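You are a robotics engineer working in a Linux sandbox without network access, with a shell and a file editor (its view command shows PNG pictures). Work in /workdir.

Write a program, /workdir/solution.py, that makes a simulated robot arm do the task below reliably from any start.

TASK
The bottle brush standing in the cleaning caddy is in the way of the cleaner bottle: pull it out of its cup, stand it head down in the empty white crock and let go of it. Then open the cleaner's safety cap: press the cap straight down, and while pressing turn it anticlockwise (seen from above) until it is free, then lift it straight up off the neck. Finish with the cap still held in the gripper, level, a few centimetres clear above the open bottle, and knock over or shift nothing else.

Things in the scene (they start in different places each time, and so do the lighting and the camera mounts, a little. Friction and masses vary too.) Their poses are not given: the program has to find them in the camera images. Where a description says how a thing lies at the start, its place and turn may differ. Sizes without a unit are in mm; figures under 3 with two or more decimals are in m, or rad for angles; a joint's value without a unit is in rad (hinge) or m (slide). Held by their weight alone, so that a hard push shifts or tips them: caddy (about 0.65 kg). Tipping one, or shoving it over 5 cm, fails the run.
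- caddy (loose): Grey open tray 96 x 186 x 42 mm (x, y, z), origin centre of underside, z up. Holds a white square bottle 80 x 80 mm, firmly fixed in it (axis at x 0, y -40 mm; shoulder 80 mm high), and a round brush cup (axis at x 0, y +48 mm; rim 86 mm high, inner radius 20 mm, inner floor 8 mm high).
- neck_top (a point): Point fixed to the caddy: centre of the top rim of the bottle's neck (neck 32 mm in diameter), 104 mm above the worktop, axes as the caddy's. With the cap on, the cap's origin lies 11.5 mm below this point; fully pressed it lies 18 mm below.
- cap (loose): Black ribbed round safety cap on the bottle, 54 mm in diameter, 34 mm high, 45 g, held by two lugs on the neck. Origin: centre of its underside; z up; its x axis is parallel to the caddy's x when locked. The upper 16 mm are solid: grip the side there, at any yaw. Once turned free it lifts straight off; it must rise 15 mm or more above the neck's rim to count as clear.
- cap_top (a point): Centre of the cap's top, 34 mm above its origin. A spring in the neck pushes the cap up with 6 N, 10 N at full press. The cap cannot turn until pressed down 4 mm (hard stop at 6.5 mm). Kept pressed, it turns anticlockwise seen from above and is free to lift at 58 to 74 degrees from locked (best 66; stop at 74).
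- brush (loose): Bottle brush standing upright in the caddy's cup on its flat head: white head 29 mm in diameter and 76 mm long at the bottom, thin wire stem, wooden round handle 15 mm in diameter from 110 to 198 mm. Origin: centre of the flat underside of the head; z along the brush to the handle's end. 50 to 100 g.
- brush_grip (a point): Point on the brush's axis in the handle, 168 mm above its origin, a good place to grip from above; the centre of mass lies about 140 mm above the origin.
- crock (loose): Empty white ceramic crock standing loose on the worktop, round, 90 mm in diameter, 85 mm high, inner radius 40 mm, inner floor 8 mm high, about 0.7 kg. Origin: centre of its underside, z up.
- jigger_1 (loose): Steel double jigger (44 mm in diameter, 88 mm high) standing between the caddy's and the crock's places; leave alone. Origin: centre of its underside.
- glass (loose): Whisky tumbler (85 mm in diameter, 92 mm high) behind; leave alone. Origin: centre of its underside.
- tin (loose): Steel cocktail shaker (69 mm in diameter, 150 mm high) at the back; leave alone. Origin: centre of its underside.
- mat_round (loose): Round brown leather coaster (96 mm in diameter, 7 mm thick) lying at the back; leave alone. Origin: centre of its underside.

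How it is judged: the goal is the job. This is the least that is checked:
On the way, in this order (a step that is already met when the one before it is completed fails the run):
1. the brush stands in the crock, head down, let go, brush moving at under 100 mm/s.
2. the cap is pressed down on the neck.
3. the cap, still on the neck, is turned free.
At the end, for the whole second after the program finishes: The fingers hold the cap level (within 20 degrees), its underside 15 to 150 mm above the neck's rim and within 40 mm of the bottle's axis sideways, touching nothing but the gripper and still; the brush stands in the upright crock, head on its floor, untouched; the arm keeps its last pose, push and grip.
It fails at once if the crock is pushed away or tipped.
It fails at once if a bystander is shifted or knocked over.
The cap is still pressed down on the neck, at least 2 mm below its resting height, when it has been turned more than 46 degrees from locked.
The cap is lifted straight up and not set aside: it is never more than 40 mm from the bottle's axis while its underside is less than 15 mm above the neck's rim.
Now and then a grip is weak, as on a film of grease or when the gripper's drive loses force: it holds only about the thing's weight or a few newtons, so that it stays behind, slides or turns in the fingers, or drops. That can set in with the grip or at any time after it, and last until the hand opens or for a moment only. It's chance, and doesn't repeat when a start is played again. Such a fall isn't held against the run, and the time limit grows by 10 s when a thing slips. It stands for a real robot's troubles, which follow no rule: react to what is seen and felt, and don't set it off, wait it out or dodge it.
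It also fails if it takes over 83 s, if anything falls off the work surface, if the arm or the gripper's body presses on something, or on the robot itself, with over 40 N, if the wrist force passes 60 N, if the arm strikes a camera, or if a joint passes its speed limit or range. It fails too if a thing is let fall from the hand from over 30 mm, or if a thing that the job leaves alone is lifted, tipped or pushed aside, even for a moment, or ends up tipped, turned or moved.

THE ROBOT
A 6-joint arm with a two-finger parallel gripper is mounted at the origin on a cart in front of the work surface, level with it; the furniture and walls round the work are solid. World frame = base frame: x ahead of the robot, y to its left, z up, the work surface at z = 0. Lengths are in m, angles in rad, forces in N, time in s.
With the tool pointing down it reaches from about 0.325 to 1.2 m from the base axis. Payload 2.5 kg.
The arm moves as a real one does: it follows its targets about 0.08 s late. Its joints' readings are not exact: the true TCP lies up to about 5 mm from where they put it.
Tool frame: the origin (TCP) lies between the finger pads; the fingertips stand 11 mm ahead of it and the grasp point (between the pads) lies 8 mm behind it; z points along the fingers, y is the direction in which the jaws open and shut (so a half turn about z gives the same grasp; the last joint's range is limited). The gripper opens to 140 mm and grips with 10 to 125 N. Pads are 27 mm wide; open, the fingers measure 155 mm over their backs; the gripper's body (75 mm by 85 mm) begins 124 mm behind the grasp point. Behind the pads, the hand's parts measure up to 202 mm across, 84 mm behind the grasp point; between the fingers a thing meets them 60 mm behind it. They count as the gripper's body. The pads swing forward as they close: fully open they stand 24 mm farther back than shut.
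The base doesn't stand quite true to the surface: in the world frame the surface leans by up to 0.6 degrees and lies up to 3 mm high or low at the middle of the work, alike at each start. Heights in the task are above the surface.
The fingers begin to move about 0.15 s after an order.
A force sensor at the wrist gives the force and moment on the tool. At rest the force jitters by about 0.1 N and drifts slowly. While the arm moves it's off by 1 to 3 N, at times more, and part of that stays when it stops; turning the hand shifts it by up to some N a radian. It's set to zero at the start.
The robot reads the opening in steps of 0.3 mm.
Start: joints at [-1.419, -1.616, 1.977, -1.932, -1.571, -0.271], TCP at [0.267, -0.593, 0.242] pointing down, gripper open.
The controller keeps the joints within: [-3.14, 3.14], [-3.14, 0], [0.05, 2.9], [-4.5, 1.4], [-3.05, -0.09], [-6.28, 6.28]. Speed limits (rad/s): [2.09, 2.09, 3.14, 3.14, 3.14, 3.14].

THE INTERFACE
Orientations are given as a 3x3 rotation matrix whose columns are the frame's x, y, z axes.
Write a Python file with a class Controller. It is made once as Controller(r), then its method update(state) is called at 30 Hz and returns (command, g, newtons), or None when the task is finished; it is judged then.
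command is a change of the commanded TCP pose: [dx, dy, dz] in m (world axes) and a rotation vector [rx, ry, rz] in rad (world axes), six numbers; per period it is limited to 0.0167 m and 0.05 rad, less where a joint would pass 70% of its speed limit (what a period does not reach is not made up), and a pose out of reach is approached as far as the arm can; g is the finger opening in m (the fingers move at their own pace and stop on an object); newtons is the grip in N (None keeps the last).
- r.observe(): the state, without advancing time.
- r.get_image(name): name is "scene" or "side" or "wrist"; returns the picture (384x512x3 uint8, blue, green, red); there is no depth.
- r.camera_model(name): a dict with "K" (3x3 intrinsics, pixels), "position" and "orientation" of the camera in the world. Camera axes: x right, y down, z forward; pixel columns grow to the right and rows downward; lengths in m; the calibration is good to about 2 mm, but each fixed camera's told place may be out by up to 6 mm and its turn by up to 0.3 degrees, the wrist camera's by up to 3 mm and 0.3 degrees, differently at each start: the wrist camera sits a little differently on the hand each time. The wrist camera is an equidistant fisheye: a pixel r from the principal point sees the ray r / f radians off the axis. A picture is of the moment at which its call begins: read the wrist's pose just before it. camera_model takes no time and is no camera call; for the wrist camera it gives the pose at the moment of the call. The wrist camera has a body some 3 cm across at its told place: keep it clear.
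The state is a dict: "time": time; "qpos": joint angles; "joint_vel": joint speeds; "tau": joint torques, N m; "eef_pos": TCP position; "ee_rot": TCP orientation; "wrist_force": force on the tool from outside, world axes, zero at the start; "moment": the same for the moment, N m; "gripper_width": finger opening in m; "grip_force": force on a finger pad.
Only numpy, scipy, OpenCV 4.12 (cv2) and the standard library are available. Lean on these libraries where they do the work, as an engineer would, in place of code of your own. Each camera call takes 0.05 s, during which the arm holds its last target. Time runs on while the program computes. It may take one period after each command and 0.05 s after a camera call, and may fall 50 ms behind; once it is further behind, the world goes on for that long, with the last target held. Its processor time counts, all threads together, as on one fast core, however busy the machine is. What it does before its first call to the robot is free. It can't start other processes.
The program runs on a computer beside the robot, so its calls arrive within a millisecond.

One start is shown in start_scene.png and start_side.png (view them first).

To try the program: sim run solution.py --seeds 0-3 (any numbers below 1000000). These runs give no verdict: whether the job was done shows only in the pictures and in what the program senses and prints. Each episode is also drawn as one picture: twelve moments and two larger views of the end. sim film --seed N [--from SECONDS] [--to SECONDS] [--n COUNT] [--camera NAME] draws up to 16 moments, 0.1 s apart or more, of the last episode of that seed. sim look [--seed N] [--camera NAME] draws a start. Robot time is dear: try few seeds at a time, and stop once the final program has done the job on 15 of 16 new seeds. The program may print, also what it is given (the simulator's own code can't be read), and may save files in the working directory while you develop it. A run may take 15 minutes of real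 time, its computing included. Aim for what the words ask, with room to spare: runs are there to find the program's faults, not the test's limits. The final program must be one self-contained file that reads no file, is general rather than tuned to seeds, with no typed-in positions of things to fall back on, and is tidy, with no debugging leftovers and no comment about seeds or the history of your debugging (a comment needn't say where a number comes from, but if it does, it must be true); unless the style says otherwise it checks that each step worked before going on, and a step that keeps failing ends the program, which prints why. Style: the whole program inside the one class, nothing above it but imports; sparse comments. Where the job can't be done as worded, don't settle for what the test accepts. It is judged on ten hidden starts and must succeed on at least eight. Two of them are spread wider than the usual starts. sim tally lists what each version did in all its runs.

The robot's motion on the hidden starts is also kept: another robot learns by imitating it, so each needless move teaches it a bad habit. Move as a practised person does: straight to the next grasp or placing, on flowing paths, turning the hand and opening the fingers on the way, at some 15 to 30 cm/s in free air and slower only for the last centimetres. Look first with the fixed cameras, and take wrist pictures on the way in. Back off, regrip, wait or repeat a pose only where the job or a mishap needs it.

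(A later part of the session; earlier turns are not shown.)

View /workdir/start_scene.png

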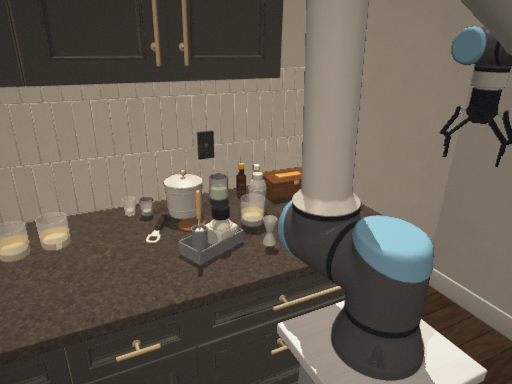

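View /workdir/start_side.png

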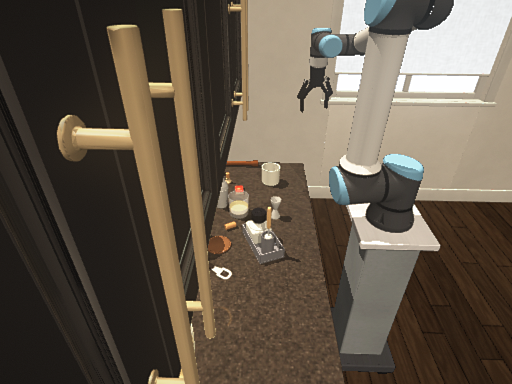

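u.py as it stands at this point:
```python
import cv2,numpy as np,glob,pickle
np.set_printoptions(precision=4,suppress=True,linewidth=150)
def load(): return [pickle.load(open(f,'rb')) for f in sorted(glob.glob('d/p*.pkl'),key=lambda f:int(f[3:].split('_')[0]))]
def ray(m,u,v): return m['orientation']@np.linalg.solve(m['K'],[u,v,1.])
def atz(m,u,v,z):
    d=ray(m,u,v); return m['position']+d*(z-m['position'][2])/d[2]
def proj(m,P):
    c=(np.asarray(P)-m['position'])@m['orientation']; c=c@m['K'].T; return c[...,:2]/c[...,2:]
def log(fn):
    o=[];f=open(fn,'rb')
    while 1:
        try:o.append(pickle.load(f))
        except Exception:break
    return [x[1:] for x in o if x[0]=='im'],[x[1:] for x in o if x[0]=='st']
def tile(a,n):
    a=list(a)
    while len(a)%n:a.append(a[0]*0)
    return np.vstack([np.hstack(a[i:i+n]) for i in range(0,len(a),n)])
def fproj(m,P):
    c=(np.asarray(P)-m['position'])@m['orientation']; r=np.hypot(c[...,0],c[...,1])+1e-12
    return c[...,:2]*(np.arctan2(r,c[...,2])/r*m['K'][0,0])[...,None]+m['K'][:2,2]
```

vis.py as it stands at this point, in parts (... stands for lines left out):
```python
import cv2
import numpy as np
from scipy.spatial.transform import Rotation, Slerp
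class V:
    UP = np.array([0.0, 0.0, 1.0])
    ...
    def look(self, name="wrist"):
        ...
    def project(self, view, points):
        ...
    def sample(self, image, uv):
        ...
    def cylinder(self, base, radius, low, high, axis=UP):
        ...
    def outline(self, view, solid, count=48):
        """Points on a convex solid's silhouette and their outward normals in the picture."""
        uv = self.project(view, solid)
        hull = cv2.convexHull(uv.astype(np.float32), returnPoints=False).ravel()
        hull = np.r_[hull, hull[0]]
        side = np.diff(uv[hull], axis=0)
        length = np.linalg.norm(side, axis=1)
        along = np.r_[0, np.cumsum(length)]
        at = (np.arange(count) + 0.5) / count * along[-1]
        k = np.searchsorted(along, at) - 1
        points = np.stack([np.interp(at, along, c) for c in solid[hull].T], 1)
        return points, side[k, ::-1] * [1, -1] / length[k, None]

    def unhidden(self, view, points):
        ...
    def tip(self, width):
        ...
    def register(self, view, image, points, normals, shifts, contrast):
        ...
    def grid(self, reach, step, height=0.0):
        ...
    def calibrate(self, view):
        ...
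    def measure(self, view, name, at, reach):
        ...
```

```bash
cd /workdir; mkdir -p looks; for s in $(seq 100 179); do p=$(sim look --seed $s --camera side | sed 's/picture: //'); mv $p looks/side_$s.png; done; ls looks | wc -l
```

```bash
cd /workdir; cat > solution.py <<'E'
import cv2
import numpy as np
from scipy.spatial.transform import Rotation


class Controller:
    """Moves the brush to the crock, then presses, turns and lifts the cap.

    The job is a generator that yields one command per period. The hand's attitude is kept as
    (roll, lean, yaw); at yaw -pi the wrist camera is on the robot's side of the hand.
    """

    DT = 1 / 30
    UP = np.array([0.0, 0.0, 1.0])
    JOINT_SPEED = np.array([2.09, 2.09, 3.14, 3.14, 3.14, 3.14])
    CABINET_X = 0.505  # beyond this an upright wrist comes too near the wall cabinet's handles

    # Profiles as (radius, height above the thing's foot); the cap's foot is on the worktop.
    HANDLE = ((0.004, 0.110), (0.0075, 0.115), (0.0075, 0.191), (0.004, 0.198))
    HEAD = ((0.0145, 0.0), (0.0145, 0.076))
    CAP = ((0.027, 0.0925), (0.027, 0.1265))
    CROCK = ((0.045, 0.0), (0.045, 0.085))
    FLOOR = 0.008
    BRUSH_GRIP = 0.160
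    CAP_GRIP = 0.113
    CARRY = 0.152
    FREE_TURN, STOP_TURN = np.radians([66, 74])

    def __init__(self, r):
        cv2.setNumThreads(0)
        self.r = r
        self.state = r.observe()
        self.pos = np.array(self.state["eef_pos"])
        self.rot = Rotation.from_matrix(self.state["ee_rot"])
        self.angles = self.attitude(self.rot.as_matrix())
        self.velocity = np.zeros(3)
        self.opening, self.grip = 0.14, 20.0
        self.mount = np.zeros(3)
        self.at, self.cov, self.seen = {}, {}, set()
        self.axis = self.UP
        self.hold = None
        self.job = self.run()

    def update(self, state):
        self.state = state
        try:
            return next(self.job, None)
        except RuntimeError as reason:
            print(f"Stopped: {reason}")
            return None

    # The job

    def run(self):
        self.survey(self.look("side"))
        self.calibrate(self.look())
        yield from self.stow_brush()
        yield from self.open_cap()

    def note(self, text):
        print(f"{self.state['time']:.1f} s: {text}")

    def stow_brush(self):
        for attempt in range(5):
            if attempt:
                yield from self.find_brush()
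            if (yield from self.pick_brush()):
                yield from self.carry_brush()
                if (yield from self.leave_brush()):
                    return
        raise RuntimeError("the brush could not be stood in the crock")

    def pick_brush(self):
        upright = self.axis[2] > 0.995
        grip = self.at["brush"] + self.BRUSH_GRIP * self.axis
        if upright:
            angles = self.facing(max(grip[0], self.at["crock"][0]))
            corners = [grip + 0.095 * self.UP, grip]
            if np.linalg.norm(self.pos[:2] - grip[:2]) < 0.015:
                corners = [grip]
        else:
            angles = self.plan_grasp(grip)
            corners = [grip - 0.06 * self.matrix(angles)[:, 2], grip]
            yield from self.glide([self.staging(grip, max(grip[2] + 0.08, 0.2))], angles)
            yield from self.settle()
        on_worktop = grip[2] < 0.025
        corners[-1] = grip + on_worktop * 0.016 * self.UP
        self.opening = 0.07 if upright else 0.042
        self.seen.discard("brush")
        event = yield from self.glide(corners, angles, radius=0.085, aim="brush", shots=(0.125, 0.055),
                                      inspect=lambda view: self.track(view, "brush", "cap", "crock"))
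        if event or "brush" not in self.seen:
            self.note("the brush's handle was not reached")
            return False
        if on_worktop:
            yield from self.touch(0.02)
            yield from self.glide([self.pos + 0.003 * self.UP])
        yield from self.close(22.0)
        if not self.holds(0.015):
            self.note("the fingers missed the brush")
            return False
        R = self.rot.as_matrix()
        axis = self.axis @ R
        point = (self.at["brush"] + self.BRUSH_GRIP * self.axis - self.pos) @ R * [1, 0, 1]
        self.hold = dict(point=point, length=self.BRUSH_GRIP, lean=np.arctan2(-axis[0], -axis[2]))
        return True

    def carry_brush(self):
        """Takes the brush to the crock's floor, or back to its cup if it slips on the way out."""
        start = self.pos.copy()
        for _ in range(4):
            angles = self.plan_placing(self.hold["lean"])[0]
            offset = self.FLOOR * self.UP - self.matrix(angles) @ self.brush_in_hand()[0]
            rise = (self.CARRY - self.FLOOR) * self.UP
            low = self.at["crock"] + offset
            if self.over_crock():
                rise = max(self.pos[2] - low[2], 0.025) * self.UP
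            if np.abs(angles - self.angles).max() > 0.03:
                lifted = self.pos + (0.02 if self.over_crock() else 0.09) * self.UP
                lifted[2] = min(lifted[2], max(self.pos[2], (low + rise)[2]))
                way = [lifted] if self.over_crock() else [lifted, self.staging(lifted, (low + rise)[2])]
                event = yield from self.glide(way, speed=0.2, watch=self.brush_lost)
                event = event or (yield from self.glide([low + rise], angles, watch=self.brush_lost))
                if event:
                    return
                yield from self.settle()
            corners = [np.r_[self.pos[:2], (low + rise)[2]], low + rise, low + 0.006 * self.UP]
            length = self.length(corners)
            event = yield from self.glide(corners, angles, arrive=0.015, aim="crock", limit=7.0,
                                          shots=(length - 0.085, 0.2, 0.1),
                                          inspect=self.inspect_carry, watch=self.brush_lost)
            if event == "lost":
                return
            if event == "slid" and np.linalg.norm(self.pos[:2] - start[:2]) < 0.004 and not self.over_crock():
                slide = max(self.hold["length"] - self.BRUSH_GRIP, 0)
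                yield from self.glide([start + (slide + 0.005) * self.UP], arrive=0.015, limit=7.0)
                yield from self.touch(0.012)
                return
            if event == "bump":
                yield from self.settle()
                self.inspect_carry(self.look())
                if self.over_crock() and self.head()[2] < self.at["crock"][2] + 0.02:
                    return
            if event is None:
                yield from self.touch(0.02)
                return
        raise RuntimeError("the brush keeps shifting in the fingers or catching on something")

    def inspect_carry(self, view):
        self.track(view, "crock")
        if self.over_crock() and "crock" not in self.seen:
            raise RuntimeError("the wrist camera does not find the crock where the side camera saw it")
        if self.brush_slid(view):
            self.note("the brush slid in the fingers")
            return "slid"

    def brush_lost(self):
        if not self.holds(0.015):
            self.note("the brush slipped out of the fingers")
            return "lost"

    def leave_brush(self):
        """Lets go, starts away, and tells whether the brush stands in the crock."""
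        placed = self.holds(0.015) and self.over_crock()
        if self.holds(0.015):
            self.expect("brush", self.head(), [0.003, 0.003, 0.003])
            self.axis = self.UP
        yield from self.release(0.09)
        if not placed:
            return False
        steep = abs(self.angles[1]) > 0.45
        back = -0.07 * self.rot.as_matrix()[:, 2] if steep else 0.022 * self.UP
        yield from self.glide([self.pos + back], arrive=0.0 if steep else 0.17)
        if steep:
            yield from self.glide([self.pos + 0.12 * self.UP])
            yield from self.glide([self.staging(self.pos, 0.28)], self.facing(0.0))
            yield from self.settle()
        self.track(self.look(), "brush")
        if "brush" not in self.seen:
            self.note("the brush is not standing in the crock")
        return "brush" in self.seen

    def find_brush(self):
        """Finds the brush after a mishap: where it last stood, or else by stereo from above."""
        yield from self.release(0.07)
        yield from self.settle()
        self.expect("brush", self.at["brush"], [0.004, 0.004, 0.003])
        self.track(self.look(), "brush", least=0.6)
        if "brush" in self.seen:
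            return
        if self.pos[2] < 0.26:
            yield from self.glide([self.pos + 0.05 * self.UP, self.staging(self.pos, 0.3)])
        here, views = self.pos[1], []
        side = np.sign(self.at["crock"][1] - self.at["cap"][1])
        for x, y in ((0.47, 0), (0.47, 0.13), (0.55, 0.13), (0.55, 0), (0.5, -0.15), (0.5, 0.28)):
            yield from self.glide([np.array([x, here + side * y, 0.3])], self.facing(x))
            yield from self.wait(3)
            view = self.look()
            view["ends"] = self.handle_ends(view)
            for other in reversed(views):
                if self.triangulate_brush(view, other):
                    return
            views.append(view)
        raise RuntimeError("the brush cannot be found")

    def open_cap(self):
        turned, sure = 0.0, True
        for attempt in range(6):
            if attempt:
                yield from self.release(0.085)
            to_turn = self.FREE_TURN - turned if sure else self.STOP_TURN + 0.15
            to_turn = to_turn if to_turn > 0.05 else 0.0
            rest = yield from self.grip_cap(to_turn, first=not attempt)
            if not self.holds(0.054):
                self.note("the fingers missed the cap")
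                continue
            before = self.cap_in_hand(self.look())
            if to_turn:
                if not (yield from self.press_cap(rest)):
                    self.note("the cap slid in the fingers while being pressed")
                    continue
                angle, event = yield from self.turn_cap(to_turn, 1.1 if sure else 0.45)
                turned += angle
                if event == "stop" and (turned > 0.9 or not sure):
                    yield from self.turn_cap(self.FREE_TURN - self.STOP_TURN, 0.45)
                    turned, sure = self.FREE_TURN, True
                elif event:
                    self.note("the cap slipped or jammed while being turned")
                    continue
            event = yield from self.lift_cap(rest, before)
            if not event:
                return
            self.note(f"the cap was not lifted clear: {event}")
            sure = event != "caught"
        raise RuntimeError("the cap could not be taken off")

    def grip_cap(self, to_turn, first):
        """Grips so that the turn ends at the same yaw each time; returns the unloaded force."""
        grip = self.at["cap"] + self.CAP_GRIP * self.UP
        angles = self.facing(grip[0] + 0.01, 0.32) + [0, 0, self.FREE_TURN / 2 - to_turn]
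        self.opening = 0.09
        if first:
            self.expect("cap", self.at["cap"], np.sqrt(np.diag(self.cov["cap"])) + [0.002, 0.002, 0])
            corners = [np.r_[self.pos[:2], max(self.pos[2] + 0.01, 0.24)], grip + 0.095 * self.UP, grip]
            event = yield from self.glide(corners, angles, turn=(0.12, 0.8), aim="cap", shots=(0.17, 0.085, 0.04),
                                          inspect=lambda view: self.track(view, "cap"))
        else:
            yield from self.wait(4)
            self.expect("cap", self.at["cap"], [0.004, 0.004, 0.0005])
            self.track(self.look(), "cap")
            grip = self.at["cap"] + self.CAP_GRIP * self.UP
            event = "cap" in self.seen and (yield from self.glide([grip], angles, speed=0.1))
        if event:
            raise RuntimeError("the hand met something on its way to the cap")
        if "cap" not in self.seen:
            raise RuntimeError("the cap is not to be seen on the bottle")
        self.opening = 0.0
        yield from self.wait(4)
        rest = self.state["wrist_force"][2]
        yield from self.close(60.0)
        return rest

    def press_cap(self, rest):
        """Presses to the hard stop, where the force jumps above the spring's 10 N."""
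        top = self.pos[2]
        while (depth := top - self.pos[2]) < 0.013:
            yield self.step(self.pos - (0.0007 if depth < 0.0055 else 0.0003) * self.UP)
            force = self.state["wrist_force"][2] - rest
            if force > 13.5:
                yield self.step(np.r_[self.pos[:2], self.state["eef_pos"][2]])
                yield from self.wait(3)
                return True
            if depth > 0.006 and force < 3.0:
                break
        return False

    def turn_cap(self, angle, rate):
        """Turns about the vertical; returns the angle made and what, if anything, cut it short."""
        start, pressed, twist = self.angles.copy(), self.state["wrist_force"][2], self.twist()
        pressed, count = None, int(abs(angle) / rate / self.DT) + 6
        forces = [self.state["wrist_force"][2]]
        for f in np.arange(1, count + 4) / count:
            yield self.step(angles=start + [0, 0, angle * self.ease(f)])
            forces.append(self.state["wrist_force"][2])
            pressed = min(forces[:4])
            event = None
            if max(forces[-2:]) < pressed - 3.0:
                event = "slip"
            elif np.sign(angle) * (twist - self.twist()) > 0.22 + (angle < 0):
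                event = "stop"
            if event:
                yaw = self.attitude(self.state["ee_rot"])[2]
                yield self.step(angles=np.r_[start[:2], yaw])
                return yaw - start[2], event
        return angle, None

    def twist(self):
        return -np.dot(self.state["moment"], np.array(self.state["ee_rot"])[:, 2])

    def lift_cap(self, rest, before):
        """Lifts straight up to 30 mm above the rim; returns what went wrong, if anything."""
        def watch():
            if not self.holds(0.054):
                return "lost"
            if self.state["wrist_force"][2] < rest - 4.0:
                return "caught"

        grip = np.r_[self.pos[:2], self.at["cap"][2] + self.CAP_GRIP]
        event = yield from self.glide([grip + 0.007 * self.UP], speed=0.04, arrive=0.04, limit=25.0, watch=watch)
        event = event or (yield from self.glide([grip + 0.042 * self.UP], speed=0.1, watch=watch))
        if not event:
            yield from self.wait(5)
            after = self.cap_in_hand(self.look())
            slid = before is not None and after is not None and np.linalg.norm(after - before) > 2.5
            event = watch() or ("sliding" if slid or self.state["grip_force"] < 0.4 * self.grip else None)
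        if event == "caught":
            yield from self.glide([grip], speed=0.04)
        elif event == "sliding":
            yield from self.glide([grip + 0.004 * self.UP], speed=0.08, limit=4.0,
                                  watch=lambda: not self.holds(0.054))
        return event

    # Grasp geometry

    def matrix(self, angles):
        return Rotation.from_euler("xyz", angles).as_matrix()

    def attitude(self, matrix):
        """Euler angles, with the yaw wound so that the last joint stays within its range."""
        angles = Rotation.from_matrix(matrix).as_euler("xyz")
        return (angles - [0, -np.pi, -5.6]) % (2 * np.pi) + [0, -np.pi, -5.6]

    def facing(self, x, lever=0.26):
        """The working attitude, leaning towards the robot as far as the cabinet demands."""
        return np.array([np.pi, np.arcsin(np.clip((x - self.CABINET_X) / lever, 0, 0.4)), -np.pi])

    def staging(self, near, z):
        return np.array([np.clip(near[0], 0.42, self.CABINET_X - 0.05), near[1], z])

    def awkwardness(self, pos, R):
        """How far the wrist's parts reach into the cabinet, the things on the worktop or the base."""
        tool = R[:, :, 2]
        wrist = pos - 0.348 * tool
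        radius = np.hypot(wrist[:, 0], wrist[:, 1])
        plane = np.arctan2(wrist[:, 1], wrist[:, 0]) - np.arcsin(np.minimum(0.174 / radius, 1))
        link = np.cross(np.c_[-np.sin(plane), np.cos(plane), 0 * plane], tool)
        bend = np.linalg.norm(link, axis=1)
        camera = pos + R @ [0.081, 0.015, -0.212]
        parts = np.stack([camera, pos - 0.23 * tool, wrist, wrist + 0.12 * link / bend[:, None]])
        cabinet = np.minimum(parts[..., 0] - self.CABINET_X - 0.015, parts[..., 2] - 0.41)
        faults = [cabinet.max(0), 0.19 - parts[..., 2].min(0), 0.3 - radius, 0.3 - bend]
        return np.clip(faults, 0, None).sum(0)

    def plan_placing(self, lean):
        """The attitude, and its cost, in which a brush held at this lean stands over the crock."""
        options = np.array([[np.pi, lean, yaw] for yaw in -np.pi + np.radians(np.arange(-130, 140, 10))])
        R = self.matrix(options)
        cost = 0.004 * np.abs(options[:, 2] + np.pi)
        if not -0.02 < lean < 0.45:
            for height in (self.FLOOR, self.CARRY):
                cost += self.awkwardness(self.at["crock"] + (height + self.BRUSH_GRIP) * self.UP, R)
        return options[cost.argmin()], cost.min()

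    def plan_grasp(self, grip):
        """An attitude for a fallen or leaning brush from which it can also be stood up."""
        tilt, heading = np.meshgrid(np.radians([5, 15, 25]), np.radians(np.arange(0, 360, 15)))
        tool = -np.stack([np.tan(tilt) * np.cos(heading), np.tan(tilt) * np.sin(heading), 1 + 0 * tilt], -1)
        tool = np.tile((tool * np.cos(tilt)[..., None]).reshape(-1, 3), (2, 1))
        jaw = np.cross(tool, self.axis) * np.repeat([1, -1], tilt.size)[:, None]
        jaw /= np.linalg.norm(jaw, axis=1, keepdims=True) + 1e-9
        R = np.stack([np.cross(jaw, tool), jaw, tool], -1)
        lean = np.arctan2(-R[:, :, 0] @ self.axis, -tool @ self.axis)
        leans = np.radians(np.arange(-120, 121, 10))
        cost = np.interp(lean, leans, [self.plan_placing(a)[1] for a in leans]) + 0.01 * np.abs(lean)
        cost += self.awkwardness(grip, R) + self.awkwardness(grip - 0.07 * tool, R)
        cost += np.abs(jaw[:, 2]) * (0.15 if grip[2] < 0.04 else 0.01) + 0.03 * (1 + tool[:, 2])
        return self.attitude(R[cost.argmin()])

    def brush_in_hand(self, slide=0.0, swing=0.0):
        """The held brush's foot and axis in the tool frame."""
        lean = self.hold["lean"] + swing
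        axis = np.array([-np.sin(lean), 0, -np.cos(lean)])
        return self.hold["point"] - (self.hold["length"] + slide) * axis, axis

    def head(self):
        return self.state["eef_pos"] + self.state["ee_rot"] @ self.brush_in_hand()[0]

    def over_crock(self):
        return np.linalg.norm(self.head()[:2] - self.at["crock"][:2]) < 0.038

    def holds(self, diameter):
        return -0.007 < self.state["gripper_width"] - diameter < 0.005

    # Motion

    def step(self, pos=None, angles=None):
        if angles is not None:
            self.angles = angles
        move = np.zeros(3) if pos is None else pos - self.pos
        turn = (Rotation.from_euler("xyz", self.angles) * self.rot.inv()).as_rotvec()
        move = move * min(1, 0.016 / (np.linalg.norm(move) + 1e-12))
        turn = turn * min(1, 0.049 / (np.linalg.norm(turn) + 1e-12))
        self.pos, self.velocity = self.pos + move, move / self.DT
        self.rot = Rotation.from_rotvec(turn) * self.rot
        return np.r_[move, turn], self.opening, self.grip

    def wait(self, periods):
        for _ in range(periods):
            yield self.step()

    def settle(self):
        """Comes to rest and takes up any motion that the arm's own limits cut off."""
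        yield from self.wait(7)
        self.pos = np.array(self.state["eef_pos"])
        self.rot = Rotation.from_matrix(self.state["ee_rot"])

    def close(self, newtons):
        self.opening, self.grip = 0.0, newtons
        widths = []
        while len(widths) < 30:
            yield self.step()
            widths.append(self.state["gripper_width"])
            if len(widths) > 1 and widths[-2] - widths[-1] < 0.0005 and self.state["grip_force"] > newtons / 2:
                return

    def release(self, opening):
        self.opening = opening
        enough = min(self.state["gripper_width"] + 0.015, opening - 0.002)
        for _ in range(20):
            yield self.step()
            if self.state["gripper_width"] > enough:
                return

    def touch(self, depth):
        """Creeps down until something bears on the hand, then takes the load off again."""
        bottom, forces = self.pos[2] - depth, []
        while self.pos[2] > bottom:
            yield self.step(self.pos - 0.0005 * self.UP)
            forces.append(self.state["wrist_force"][2])
            if forces[-1] > np.median(forces[-12:]) + 3.0:
                yield self.step(np.r_[self.pos[:2], self.state["eef_pos"][2] + 0.0001])
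                return

    def ease(self, f):
        """Rises from 0 to 1 at a steady rate, with smooth ramps over the first and last fifth."""
        f = np.clip(f, 0, 1)
        return (f - 0.1 + (max(0.2 - f, 0) ** 2 - max(f - 0.8, 0) ** 2) / 0.4) / 0.8

    def path(self, corners, radius=0.06):
        """A polyline from here through the corners, which are rounded off."""
        points = [self.pos]
        for corner in corners[:-1]:
            if np.linalg.norm(corner - points[-1]) > 0.003:
                points.append(corner)
        points = np.array(points + [corners[-1]])
        legs = np.diff(points, axis=0)
        size = np.linalg.norm(legs, axis=1) + 1e-9
        share = np.full(len(legs), 0.5)
        share[[0, -1]] = 0.9
        cut = legs * np.minimum(radius / size, share)[:, None]
        t = np.linspace(0, 1, 24)[:, None]
        bends = [c - (1 - t) ** 2 * a + t ** 2 * b for c, a, b in zip(points[1:], cut, cut[1:])]
        points = np.vstack([points[:1], *bends, points[-1:]])
        return points, np.r_[0, np.cumsum(np.linalg.norm(np.diff(points, axis=0), axis=1) + 1e-6)]

    def length(self, corners):
        return self.path(corners)[1][-1]

    def glide(self, corners, angles=None, speed=0.28, arrive=0.0, radius=0.06, turn=(0.0, 0.8),
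              aim=None, shots=(), inspect=None, watch=None, limit=12.0):
        """Follows a path, bending it as the estimate of the thing `aim` improves.

        A wrist picture goes to `inspect` at each distance to go in `shots`; `watch` is asked every
        period. The move ends early, returning the reason, if either gives one or the force jumps.
        """
        points, along = self.path(corners, radius)
        total, start = along[-1], self.angles
        sweep = np.zeros(3) if angles is None else angles - start
        turning = 1.12 * (turn[1] - turn[0]) * total / (np.linalg.norm(sweep) + 1e-9)
        planned, shift = self.at.get(aim), np.zeros(3)
        force = np.array(self.state["wrist_force"])
        done, v = 0.0, max(self.velocity @ (points[1] - points[0]) / along[1], 0.0)
        while done < total:
            strain = np.max(np.abs(self.state["joint_vel"]) / self.JOINT_SPEED)
            v = min(v * 0.92 if strain > 0.6 else v + 0.8 * self.DT, speed,
                    turning if done < turn[1] * total else max(turning, 0.03) + 2 * (done - turn[1] * total),
                    np.sqrt(0.5 * (total - done) + max(arrive, 0.01) ** 2))
            done = min(total, done + v * self.DT)
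            if aim:
                shift += np.clip(0.3 * (self.at[aim] - planned - shift), -0.002, 0.002)
            pos = shift + [np.interp(done, along, c) for c in points.T]
            yield self.step(pos, start + sweep * self.ease((done / total - turn[0]) / (turn[1] - turn[0])))
            event = watch and watch()
            if np.linalg.norm(self.state["wrist_force"] - force) > limit:
                yield self.step(np.array(self.state["eef_pos"]))
                return "bump"
            force += 0.15 * (self.state["wrist_force"] - force)
            if not event and any(total - done < s for s in shots):
                shots = [s for s in shots if s < total - done - 0.02]
                event = inspect(self.look())
            if event:
                return event

    # Cameras

    def look(self, name="wrist"):
        state, model = self.r.observe(), self.r.camera_model(name)
        blue, green, red = cv2.split(self.r.get_image(name).astype(np.float32) + 4)
        hand, fisheye = np.array(state["ee_rot"]), name == "wrist"
        return dict(K=np.array(model["K"]), R=np.array(model["orientation"]), fisheye=fisheye,
                    eye=model["position"] + fisheye * hand @ self.mount,
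                    tcp=np.array(state["eef_pos"]), hand=hand, width=state["gripper_width"],
                    light=cv2.sqrt((blue + green + red) / 108), warm=cv2.log(red / blue),
                    wood=(cv2.sqrt(red) - cv2.sqrt(blue)) / 8)

    def project(self, view, points):
        c = (points - view["eye"]) @ view["R"]
        off = np.hypot(c[..., 0], c[..., 1]) + 1e-9
        scale = np.arctan2(off, c[..., 2]) / off if view["fisheye"] else 1 / c[..., 2]
        return c[..., :2] * scale[..., None] * np.diag(view["K"])[:2] + view["K"][:2, 2]

    def rays(self, view, uv):
        xy = (uv - view["K"][:2, 2]) / np.diag(view["K"])[:2]
        angle = np.linalg.norm(xy, axis=-1, keepdims=True)
        return np.concatenate([xy * np.sinc(angle / np.pi), np.cos(angle)], -1) @ view["R"].T

    def sample(self, image, uv):
        flat = uv.astype(np.float32).reshape(len(uv), -1, 2)
        values = cv2.remap(image, flat, None, cv2.INTER_LINEAR, borderMode=cv2.BORDER_REPLICATE)
        return values.reshape(uv.shape[:-1])

    def solid(self, profile, foot, axis=UP):
        across = np.cross(axis, np.eye(3)[np.abs(axis).argmin()])
        across /= np.linalg.norm(across)
        t = np.linspace(0, 2 * np.pi, 32, endpoint=False)[:, None]
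        ring = np.cos(t) * across + np.sin(t) * np.cross(axis, across)
        return np.vstack([foot + radius * ring + height * axis for radius, height in profile])

    def outline(self, view, solid, count=48):
        """Points on a convex solid's silhouette and their outward normals in the picture."""
        uv = self.project(view, solid)
        hull = cv2.convexHull(uv.astype(np.float32), returnPoints=False).ravel()
        hull = np.r_[hull, hull[0]]
        side = np.diff(uv[hull], axis=0)
        size = np.linalg.norm(side, axis=1)
        along = np.r_[0, np.cumsum(size)]
        at = (np.arange(count) + 0.5) / count * along[-1]
        k = np.searchsorted(along, at) - 1
        points = np.stack([np.interp(at, along, c) for c in solid[hull].T], 1)
        return points, side[k, ::-1] * [1, -1] / size[k, None]

    def fingertip(self, width):
        return 0.011 - 0.024 * (width / 0.14) ** 2

    def visible(self, view, points):
        """Which points lie in the picture, above the fingertips or in the gap between them."""
        u, v = self.project(view, points).T
        tips = np.array([[0.0135, s * view["width"] / 2, self.fingertip(view["width"])] for s in (-1, 1)])
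        tips = self.project(view, view["tcp"] + tips @ view["hand"].T)
        between = (u > tips[:, 0].min() + 5) & (u < tips[:, 0].max() - 5) & (v < 300)
        return (u > 6) & (u < 505) & (v > 6) & (between | (v < tips[:, 1].min() - 4))

    def fall(self, image, uv, normals, span):
        return self.sample(image, uv - span * normals) - self.sample(image, uv + span * normals)

    def register(self, view, image, points, normals, reach, contrast):
        """The shift, its covariance and the quality that lay an outline on the image's edges."""
        xy = np.linspace(-reach, reach, 2 * int(reach / 0.002) + 3)
        shifts = np.stack(np.meshgrid(xy, xy, [0.0]), -1).reshape(-1, 3)
        fall = self.fall(image, self.project(view, points + shifts[:, None]), normals, 2)
        shift = shifts[np.clip(fall, -contrast / 2, contrast).mean(1).argmax()]
        uv, steps = self.project(view, points + shift), np.arange(-4, 4.1, 0.25)
        fall = self.fall(image, uv[:, None] + steps[:, None] * normals[:, None], normals[:, None], 1)
        peak = fall.max(1)
        near = np.abs(steps - steps[fall.argmax(1), None]) < 1.6
        mass = np.clip(fall - peak[:, None] / 2, 0, None) * near + 1e-9
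        error = mass @ steps / mass.sum(1)
        # The fourth unknown is the swelling of the outline by blur and glare.
        J = np.stack([((self.project(view, points + shift + d) - uv) * normals).sum(1) / 0.001
                      for d in 0.001 * np.eye(3)] + [np.ones(len(uv))], 1)
        weight = strength = np.clip(peak / contrast, 0, 1) ** 2
        for _ in range(5):
            H = J.T * weight @ J + np.diag([2e3, 2e3, 2e4, 4])
            fit = np.linalg.solve(H, J.T * weight @ error)
            weight = strength / (1 + ((error - J @ fit) / 0.7) ** 2)
        return shift + fit[:3], 4 * np.linalg.inv(H)[:3, :3], weight.mean()

    def calibrate(self, view):
        """Corrects the wrist camera's place on the hand from the outline of the finger pads."""
        tip, half = self.fingertip(view["width"]), view["width"] / 2
        points, normals = [], []
        for side in (-1, 1):
            pad = np.array([[x, side * y, z] for x in (-0.0135, 0.0135) for y in (half, half + 0.0075)
                            for z in (tip, tip - 0.04)])
            p, n = self.outline(view, view["tcp"] + pad @ view["hand"].T, 60)
            front = (p - view["tcp"]) @ view["hand"][:, 2] > tip - 0.02
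            points.append(p[front])
            normals.append(n[front])
        shift, _, quality = self.register(view, -view["light"], np.vstack(points), np.vstack(normals), 0.006, 0.15)
        if quality > 0.5:
            self.mount = -shift @ view["hand"]

    def survey(self, view):
        """Finds the brush, the cap and the crock roughly, by trying each all over the worktop."""
        grid = np.stack(np.meshgrid(np.arange(0.33, 0.64, 0.004), np.arange(-0.45, 0.45, 0.008), [0.0]), -1)
        grid = grid.reshape(-1, 3)
        towards = (view["eye"] - grid.mean(0)) * [1, 1, 0]
        towards /= np.linalg.norm(towards)
        frame = np.array([np.cross(towards, self.UP), towards, self.UP])
        camera = view["R"] @ view["K"].T
        feet = ((grid - view["eye"]) @ camera).astype(np.float32)
        light, warm = 2 * cv2.log(view["light"]), view["warm"]

        def probe(image, offsets):
            c = feet[:, None] + (np.array(offsets) @ frame @ camera).astype(np.float32)
            return self.sample(image, c[..., :2] / c[..., 2:])

        def contour(radius, low, high, count):
            arc = np.linspace(0.3, np.pi - 0.3, count)
            return ([(radius * np.cos(t), -radius * np.sin(t), high) for t in arc]
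                    + [(s * radius, 0, z) for s in (-1, 1) for z in np.linspace(low, high, 4)]
                    + [(radius * np.cos(t), radius * np.sin(t), low) for t in arc])

        left, handle, right = (probe(warm, [(x, 0, z) for z in np.linspace(0.126, 0.198, 6)])
                               for x in (-0.015, 0, 0.015))
        ends = probe(warm, [(0, 0, 0.106), (0, 0, 0.216)])
        brush = 2 * np.tanh((handle - np.maximum(left, right)) / 0.3).mean(1)
        brush += np.tanh((handle.mean(1, keepdims=True) - ends) / 0.3).mean(1)

        inside = contour(0.02, 0.098, 0.123, 4)
        bottle = probe(light, [(x, y, z) for x in (-0.025, 0, 0.025) for y, z in ((0.03, 0.078), (0.04, 0.06))])
        cap = 2 * np.tanh((np.sort(bottle)[:, 2:].mean(1) - np.sort(probe(light, inside))[:, 4:13].mean(1)) / 1.5)
        around = probe(warm, contour(0.034, 0.088, 0.13, 4)[:12]).mean(1)
        cap += 0.5 * np.tanh((around - np.median(probe(warm, inside), 1)) / 0.2)

        edge = probe(light, contour(0.039, 0.004, 0.082, 7)) - probe(light, contour(0.053, -0.004, 0.09, 7))
        body = [(x, y, z) for x in (-0.025, 0, 0.025) for y, z in ((0.035, 0.012), (0.035, 0.03), (0.035, 0.055), (0, 0.085))]
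        crock = np.clip(edge / 0.6, 0, 1).mean(1) - 0.5 * probe(light, body).std(1) - 5 * probe(warm, body).std(1)

        def distance(k):
            return np.linalg.norm(grid - grid[k], axis=1)

        pairs = {b: brush[b] + cap - ((distance(b) - 0.088) / 0.04) ** 2 for b in np.argsort(-brush)[:20]}
        b = max(pairs, key=lambda k: pairs[k].max())
        c = pairs[b].argmax()
        k = np.where(np.minimum(distance(b), distance(c)) > 0.12, crock, -1).argmax()
        if pairs[b][c] < 2.0 or crock[k] < 0.2:
            raise RuntimeError("the side camera does not show the caddy and the crock")
        self.expect("brush", grid[b] + self.FLOOR * self.UP, [0.012, 0.02, 0.004])
        self.expect("cap", grid[c], [0.012, 0.02, 0.004])
        self.expect("crock", grid[k], [0.012, 0.02, 0.004])

    def expect(self, name, foot, spread):
        self.at[name], self.cov[name] = foot, np.diag(np.square(spread))
        self.seen.discard(name)

    def measure(self, view, name, foot, reach):
        if name == "brush":
            solid, image, contrast = self.solid(self.HANDLE, foot, self.axis), view["wood"], 0.09
        elif name == "cap":
            solid, image, contrast = self.solid(self.CAP, foot), -view["light"], 0.2
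        else:
            solid, image, contrast = self.solid(self.CROCK, foot), view["light"], 0.2
        points, normals = self.outline(view, solid)
        shown = self.visible(view, points)
        if shown.mean() < 0.55:
            return None, None, 0.0
        return self.register(view, image, points[shown], normals[shown], reach, contrast)

    def track(self, view, *names, least=0.45):
        """Refines the things' places with a wrist picture (a Kalman update)."""
        for name in names:
            prior = self.cov[name] + np.diag([1e-6, 1e-6, 0])
            reach = np.clip(2.5 * np.sqrt(prior[:2, :2].trace()), 0.008, 0.036)
            shift, noise, quality = self.measure(view, name, self.at[name], reach)
            if quality > least:
                gain = prior @ np.linalg.inv(prior + noise)
                self.at[name], self.cov[name] = self.at[name] + gain @ shift, prior - gain @ prior
                self.seen.add(name)

    def cap_in_hand(self, view):
        """Where the held cap's top lies in the wrist picture."""
        foot = view["tcp"] - self.CAP_GRIP * self.UP
        shift, _, quality = self.measure(view, "cap", foot, 0.01)
        return self.project(view, foot + shift + self.CAP[1][1] * self.UP) if quality > 0.35 else None

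    def brush_slid(self, view):
        """Looks whether the held brush has slid or swung in the fingers, and takes note if so."""
        slide, swing = np.meshgrid(np.arange(-6, 21) * 0.0025, np.radians(np.arange(-30, 31, 2)))
        slide, swing = slide.ravel(), swing.ravel()
        foot, axis = self.brush_in_hand()
        swung = Rotation.from_rotvec(swing[:, None] * [0, 1, 0]).as_matrix()
        score = 0
        for profile, image, contrast, count in ((self.HANDLE, view["wood"], 0.25, 64), (self.HEAD, view["light"], 0.8, 16)):
            solid = view["tcp"] + self.solid(profile, foot, axis) @ view["hand"].T
            points, normals = self.outline(view, solid, count)
            local = (points - view["tcp"]) @ view["hand"] - self.hold["point"] - slide[:, None, None] * axis
            moved = view["tcp"] + (local @ swung.transpose(0, 2, 1) + self.hold["point"]) @ view["hand"].T
            score = score + np.tanh(self.fall(image, self.project(view, moved), normals, 2) / contrast).sum(1)
        steady = (np.abs(slide) < 0.008) & (np.abs(swing) < 0.06)
        best = score.argmax()
        if score[best] < score[steady].max() + 3.0:
            return False
        self.hold["length"] += slide[best]
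        self.hold["lean"] += swing[best]
        return True

    def handle_ends(self, view):
        """Rays to the two ends of each slim, wood-coloured patch."""
        wood = cv2.GaussianBlur(view["wood"], (0, 0), 0.8)
        ridge = cv2.morphologyEx(wood, cv2.MORPH_TOPHAT, np.ones((25, 25), np.uint8))
        found = []
        for least in (0.08, 0.14, 0.22):
            mask = cv2.morphologyEx((ridge > least).astype(np.uint8), cv2.MORPH_OPEN, np.ones((4, 4), np.uint8))
            for patch in cv2.findContours(mask, cv2.RETR_EXTERNAL, cv2.CHAIN_APPROX_NONE)[0]:
                centre, size, angle = cv2.minAreaRect(patch)
                if 5 < min(size) < 22 and 1.4 * min(size) < max(size) < 130:
                    angle = np.radians(angle + 90 * (size[1] > size[0]))
                    half = (max(size) - min(size)) / 2 * np.array([np.cos(angle), np.sin(angle)])
                    found.append(self.rays(view, np.array([centre - half, centre + half]) - 0.5))
        return np.array(found).reshape(-1, 2, 3)

    def triangulate_brush(self, view, other):
        """Takes the pair of patches from two pictures that best makes a handle with a head on it."""
        a, b = np.broadcast_arrays(view["ends"][:, None], np.vstack([other["ends"], other["ends"][:, ::-1]]))
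        a, b = a.reshape(-1, 2, 3), b.reshape(-1, 2, 3)
        base, normal = other["eye"] - view["eye"], np.cross(a, b)
        square = (normal ** 2).sum(-1) + 1e-12
        ends = view["eye"] + a * ((np.cross(base, b) * normal).sum(-1) / square)[..., None]
        gap = np.abs(normal @ base) / np.sqrt(square)
        span = np.linalg.norm(ends[:, 0] - ends[:, 1], axis=1)
        fits = (gap.max(1) < 0.006) & (np.abs(span - 0.073) < 0.016) & (np.abs(ends[..., 2] - 0.11) < 0.125).all(1)
        best = 0.0
        for first, second in ends[fits]:
            for axis in (second - first, first - second):
                axis = axis / np.linalg.norm(axis)
                centre = (first + second) / 2
                if centre[2] < 0.022 and abs(axis[2]) < 0.3:
                    axis = np.r_[axis[:2] / np.linalg.norm(axis[:2]) * 0.998, -0.058]
                foot = centre - 0.154 * axis
                score = 0.0
                for v in (view, other):
                    points, normals = self.outline(v, self.solid(self.HANDLE, foot, axis))
                    handle = np.tanh(self.fall(v["wood"], self.project(v, points), normals, 2) / 0.15).mean()
                    head = self.project(v, foot + np.linspace(0.01, 0.066, 6)[:, None] * axis)
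                    white = self.sample(v["light"], head) - 2 * self.sample(v["wood"], head)
                    score += handle + 0.3 * np.clip(white.mean() - 1.4, -1, 1) - 0.45
                if score > best and foot[2] > -0.015:
                    best, self.axis = score, axis
                    self.expect("brush", foot, [0.004, 0.004, 0.005])
        return best > 0
E
cat > t3.py <<'E'
from u import *
import time,sys,re
src=open('solution.py').read().replace('        if pairs[b][c] < 2.0','        self.dbg=(pairs[b][c],(brush*(distance(b)>.06)).max(),brush[b],crock[k],np.where((np.minimum(distance(b),distance(c))>.12)&(distance(k)>.07),crock,-1).max())\n        if pairs[b][c] < 2.0')
exec(src)
D=load()
class R:
    def observe(s): return D[0]['st']
    def camera_model(s,n): return s.m
    def get_image(s,n): return s.im
r=R(); c=Controller(r)
m=dict(D[0]['side_m']); m['position']=np.mean([d['side_m']['position'] for d in D],0); m['orientation']=Rotation.from_matrix([d['side_m']['orientation'] for d in D]).mean().as_matrix()
out=[];A=[]
for n,im,mm in [(i,d['side'],d['side_m']) for i,d in enumerate(D)]+[(f[-7:-4],cv2.imread(f),m) for f in sorted(glob.glob('looks/*'))]:
    r.m,r.im=mm,im; v=c.look('side'); t=time.process_time()
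    try:c.survey(v)
    except RuntimeError as e: print(n,e)
    t=time.process_time()-t
    d=np.array(c.dbg); A.append(np.r_[d,c.at['brush'][:2],c.at['cap'][:2],c.at['crock'][:2],t])
    if d[0]<3.4 or d[2]-d[1]<.8 or d[3]-d[4]<.35: print(n,d)
    im=cv2.resize(im,None,fx=2,fy=2,interpolation=cv2.INTER_CUBIC)
    for k,p in (('brush',c.HANDLE),('cap',c.CAP),('crock',c.CROCK)):
        cv2.polylines(im,[(c.project(v,c.outline(v,c.solid(p,c.at[k]))[0])*2+.5).round().astype(np.int32)],True,(0,255,0))
    im=im[260:570,440:640].copy(); cv2.putText(im,str(n),(5,300),0,.5,(0,255,255)); out.append(im)
A=np.array(A); print(A.min(0),'\n',A.max(0))
cv2.imwrite('d/m.png',tile(out[12:52],10));cv2.imwrite('d/m2.png',tile(out[52:],10))
E
python3 t3.py
```

View /workdir/d/m.png

View /workdir/d/m2.png

```text
80
```

```text
8 [4.6145 1.7403 2.5388 0.813  0.1907]
11 [4.3605 1.2096 2.4493 0.595  0.5003]
101 [4.8779 1.9519 2.7053 0.6959 0.1886]
106 [4.8756 1.4223 2.879  0.71   0.5696]
109 [5.2398 1.4825 2.9393 0.6217 0.2837]
110 [4.9629 1.2375 2.7201 0.5555 0.5491]
111 [5.0443 1.47   2.7562 0.5812 0.4002]
132 [4.7971 1.388  2.6104 0.8612 0.6576]
135 [5.2672 1.4783 2.8848 0.7986 0.6232]
140 [5.2206 1.4404 2.9076 0.678  0.4941]
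144 [4.8089 1.352  2.4957 0.6908 0.4055]
151 [4.8097 1.3708 2.8083 0.6342 0.362 ]
156 [4.4143 1.425  2.1311 0.4132 0.3856]
159 [4.6097 1.1563 2.8475 0.3099 0.2177]
162 [5.0079 1.4274 2.7324 0.5288 0.4769]
164 [5.177  1.4067 2.7932 0.7882 0.5999]
177 [4.8718 1.3976 2.8608 0.5341 0.4781]
[ 4.1085  1.0843  2.1311  0.3099  0.1218  0.382  -0.322   0.374  -0.402   0.37   -0.434   0.0792] 
 [5.3329 2.0709 2.9553 0.9764 0.6576 0.558  0.414  0.574  0.326  0.638  0.398  0.1397]
```

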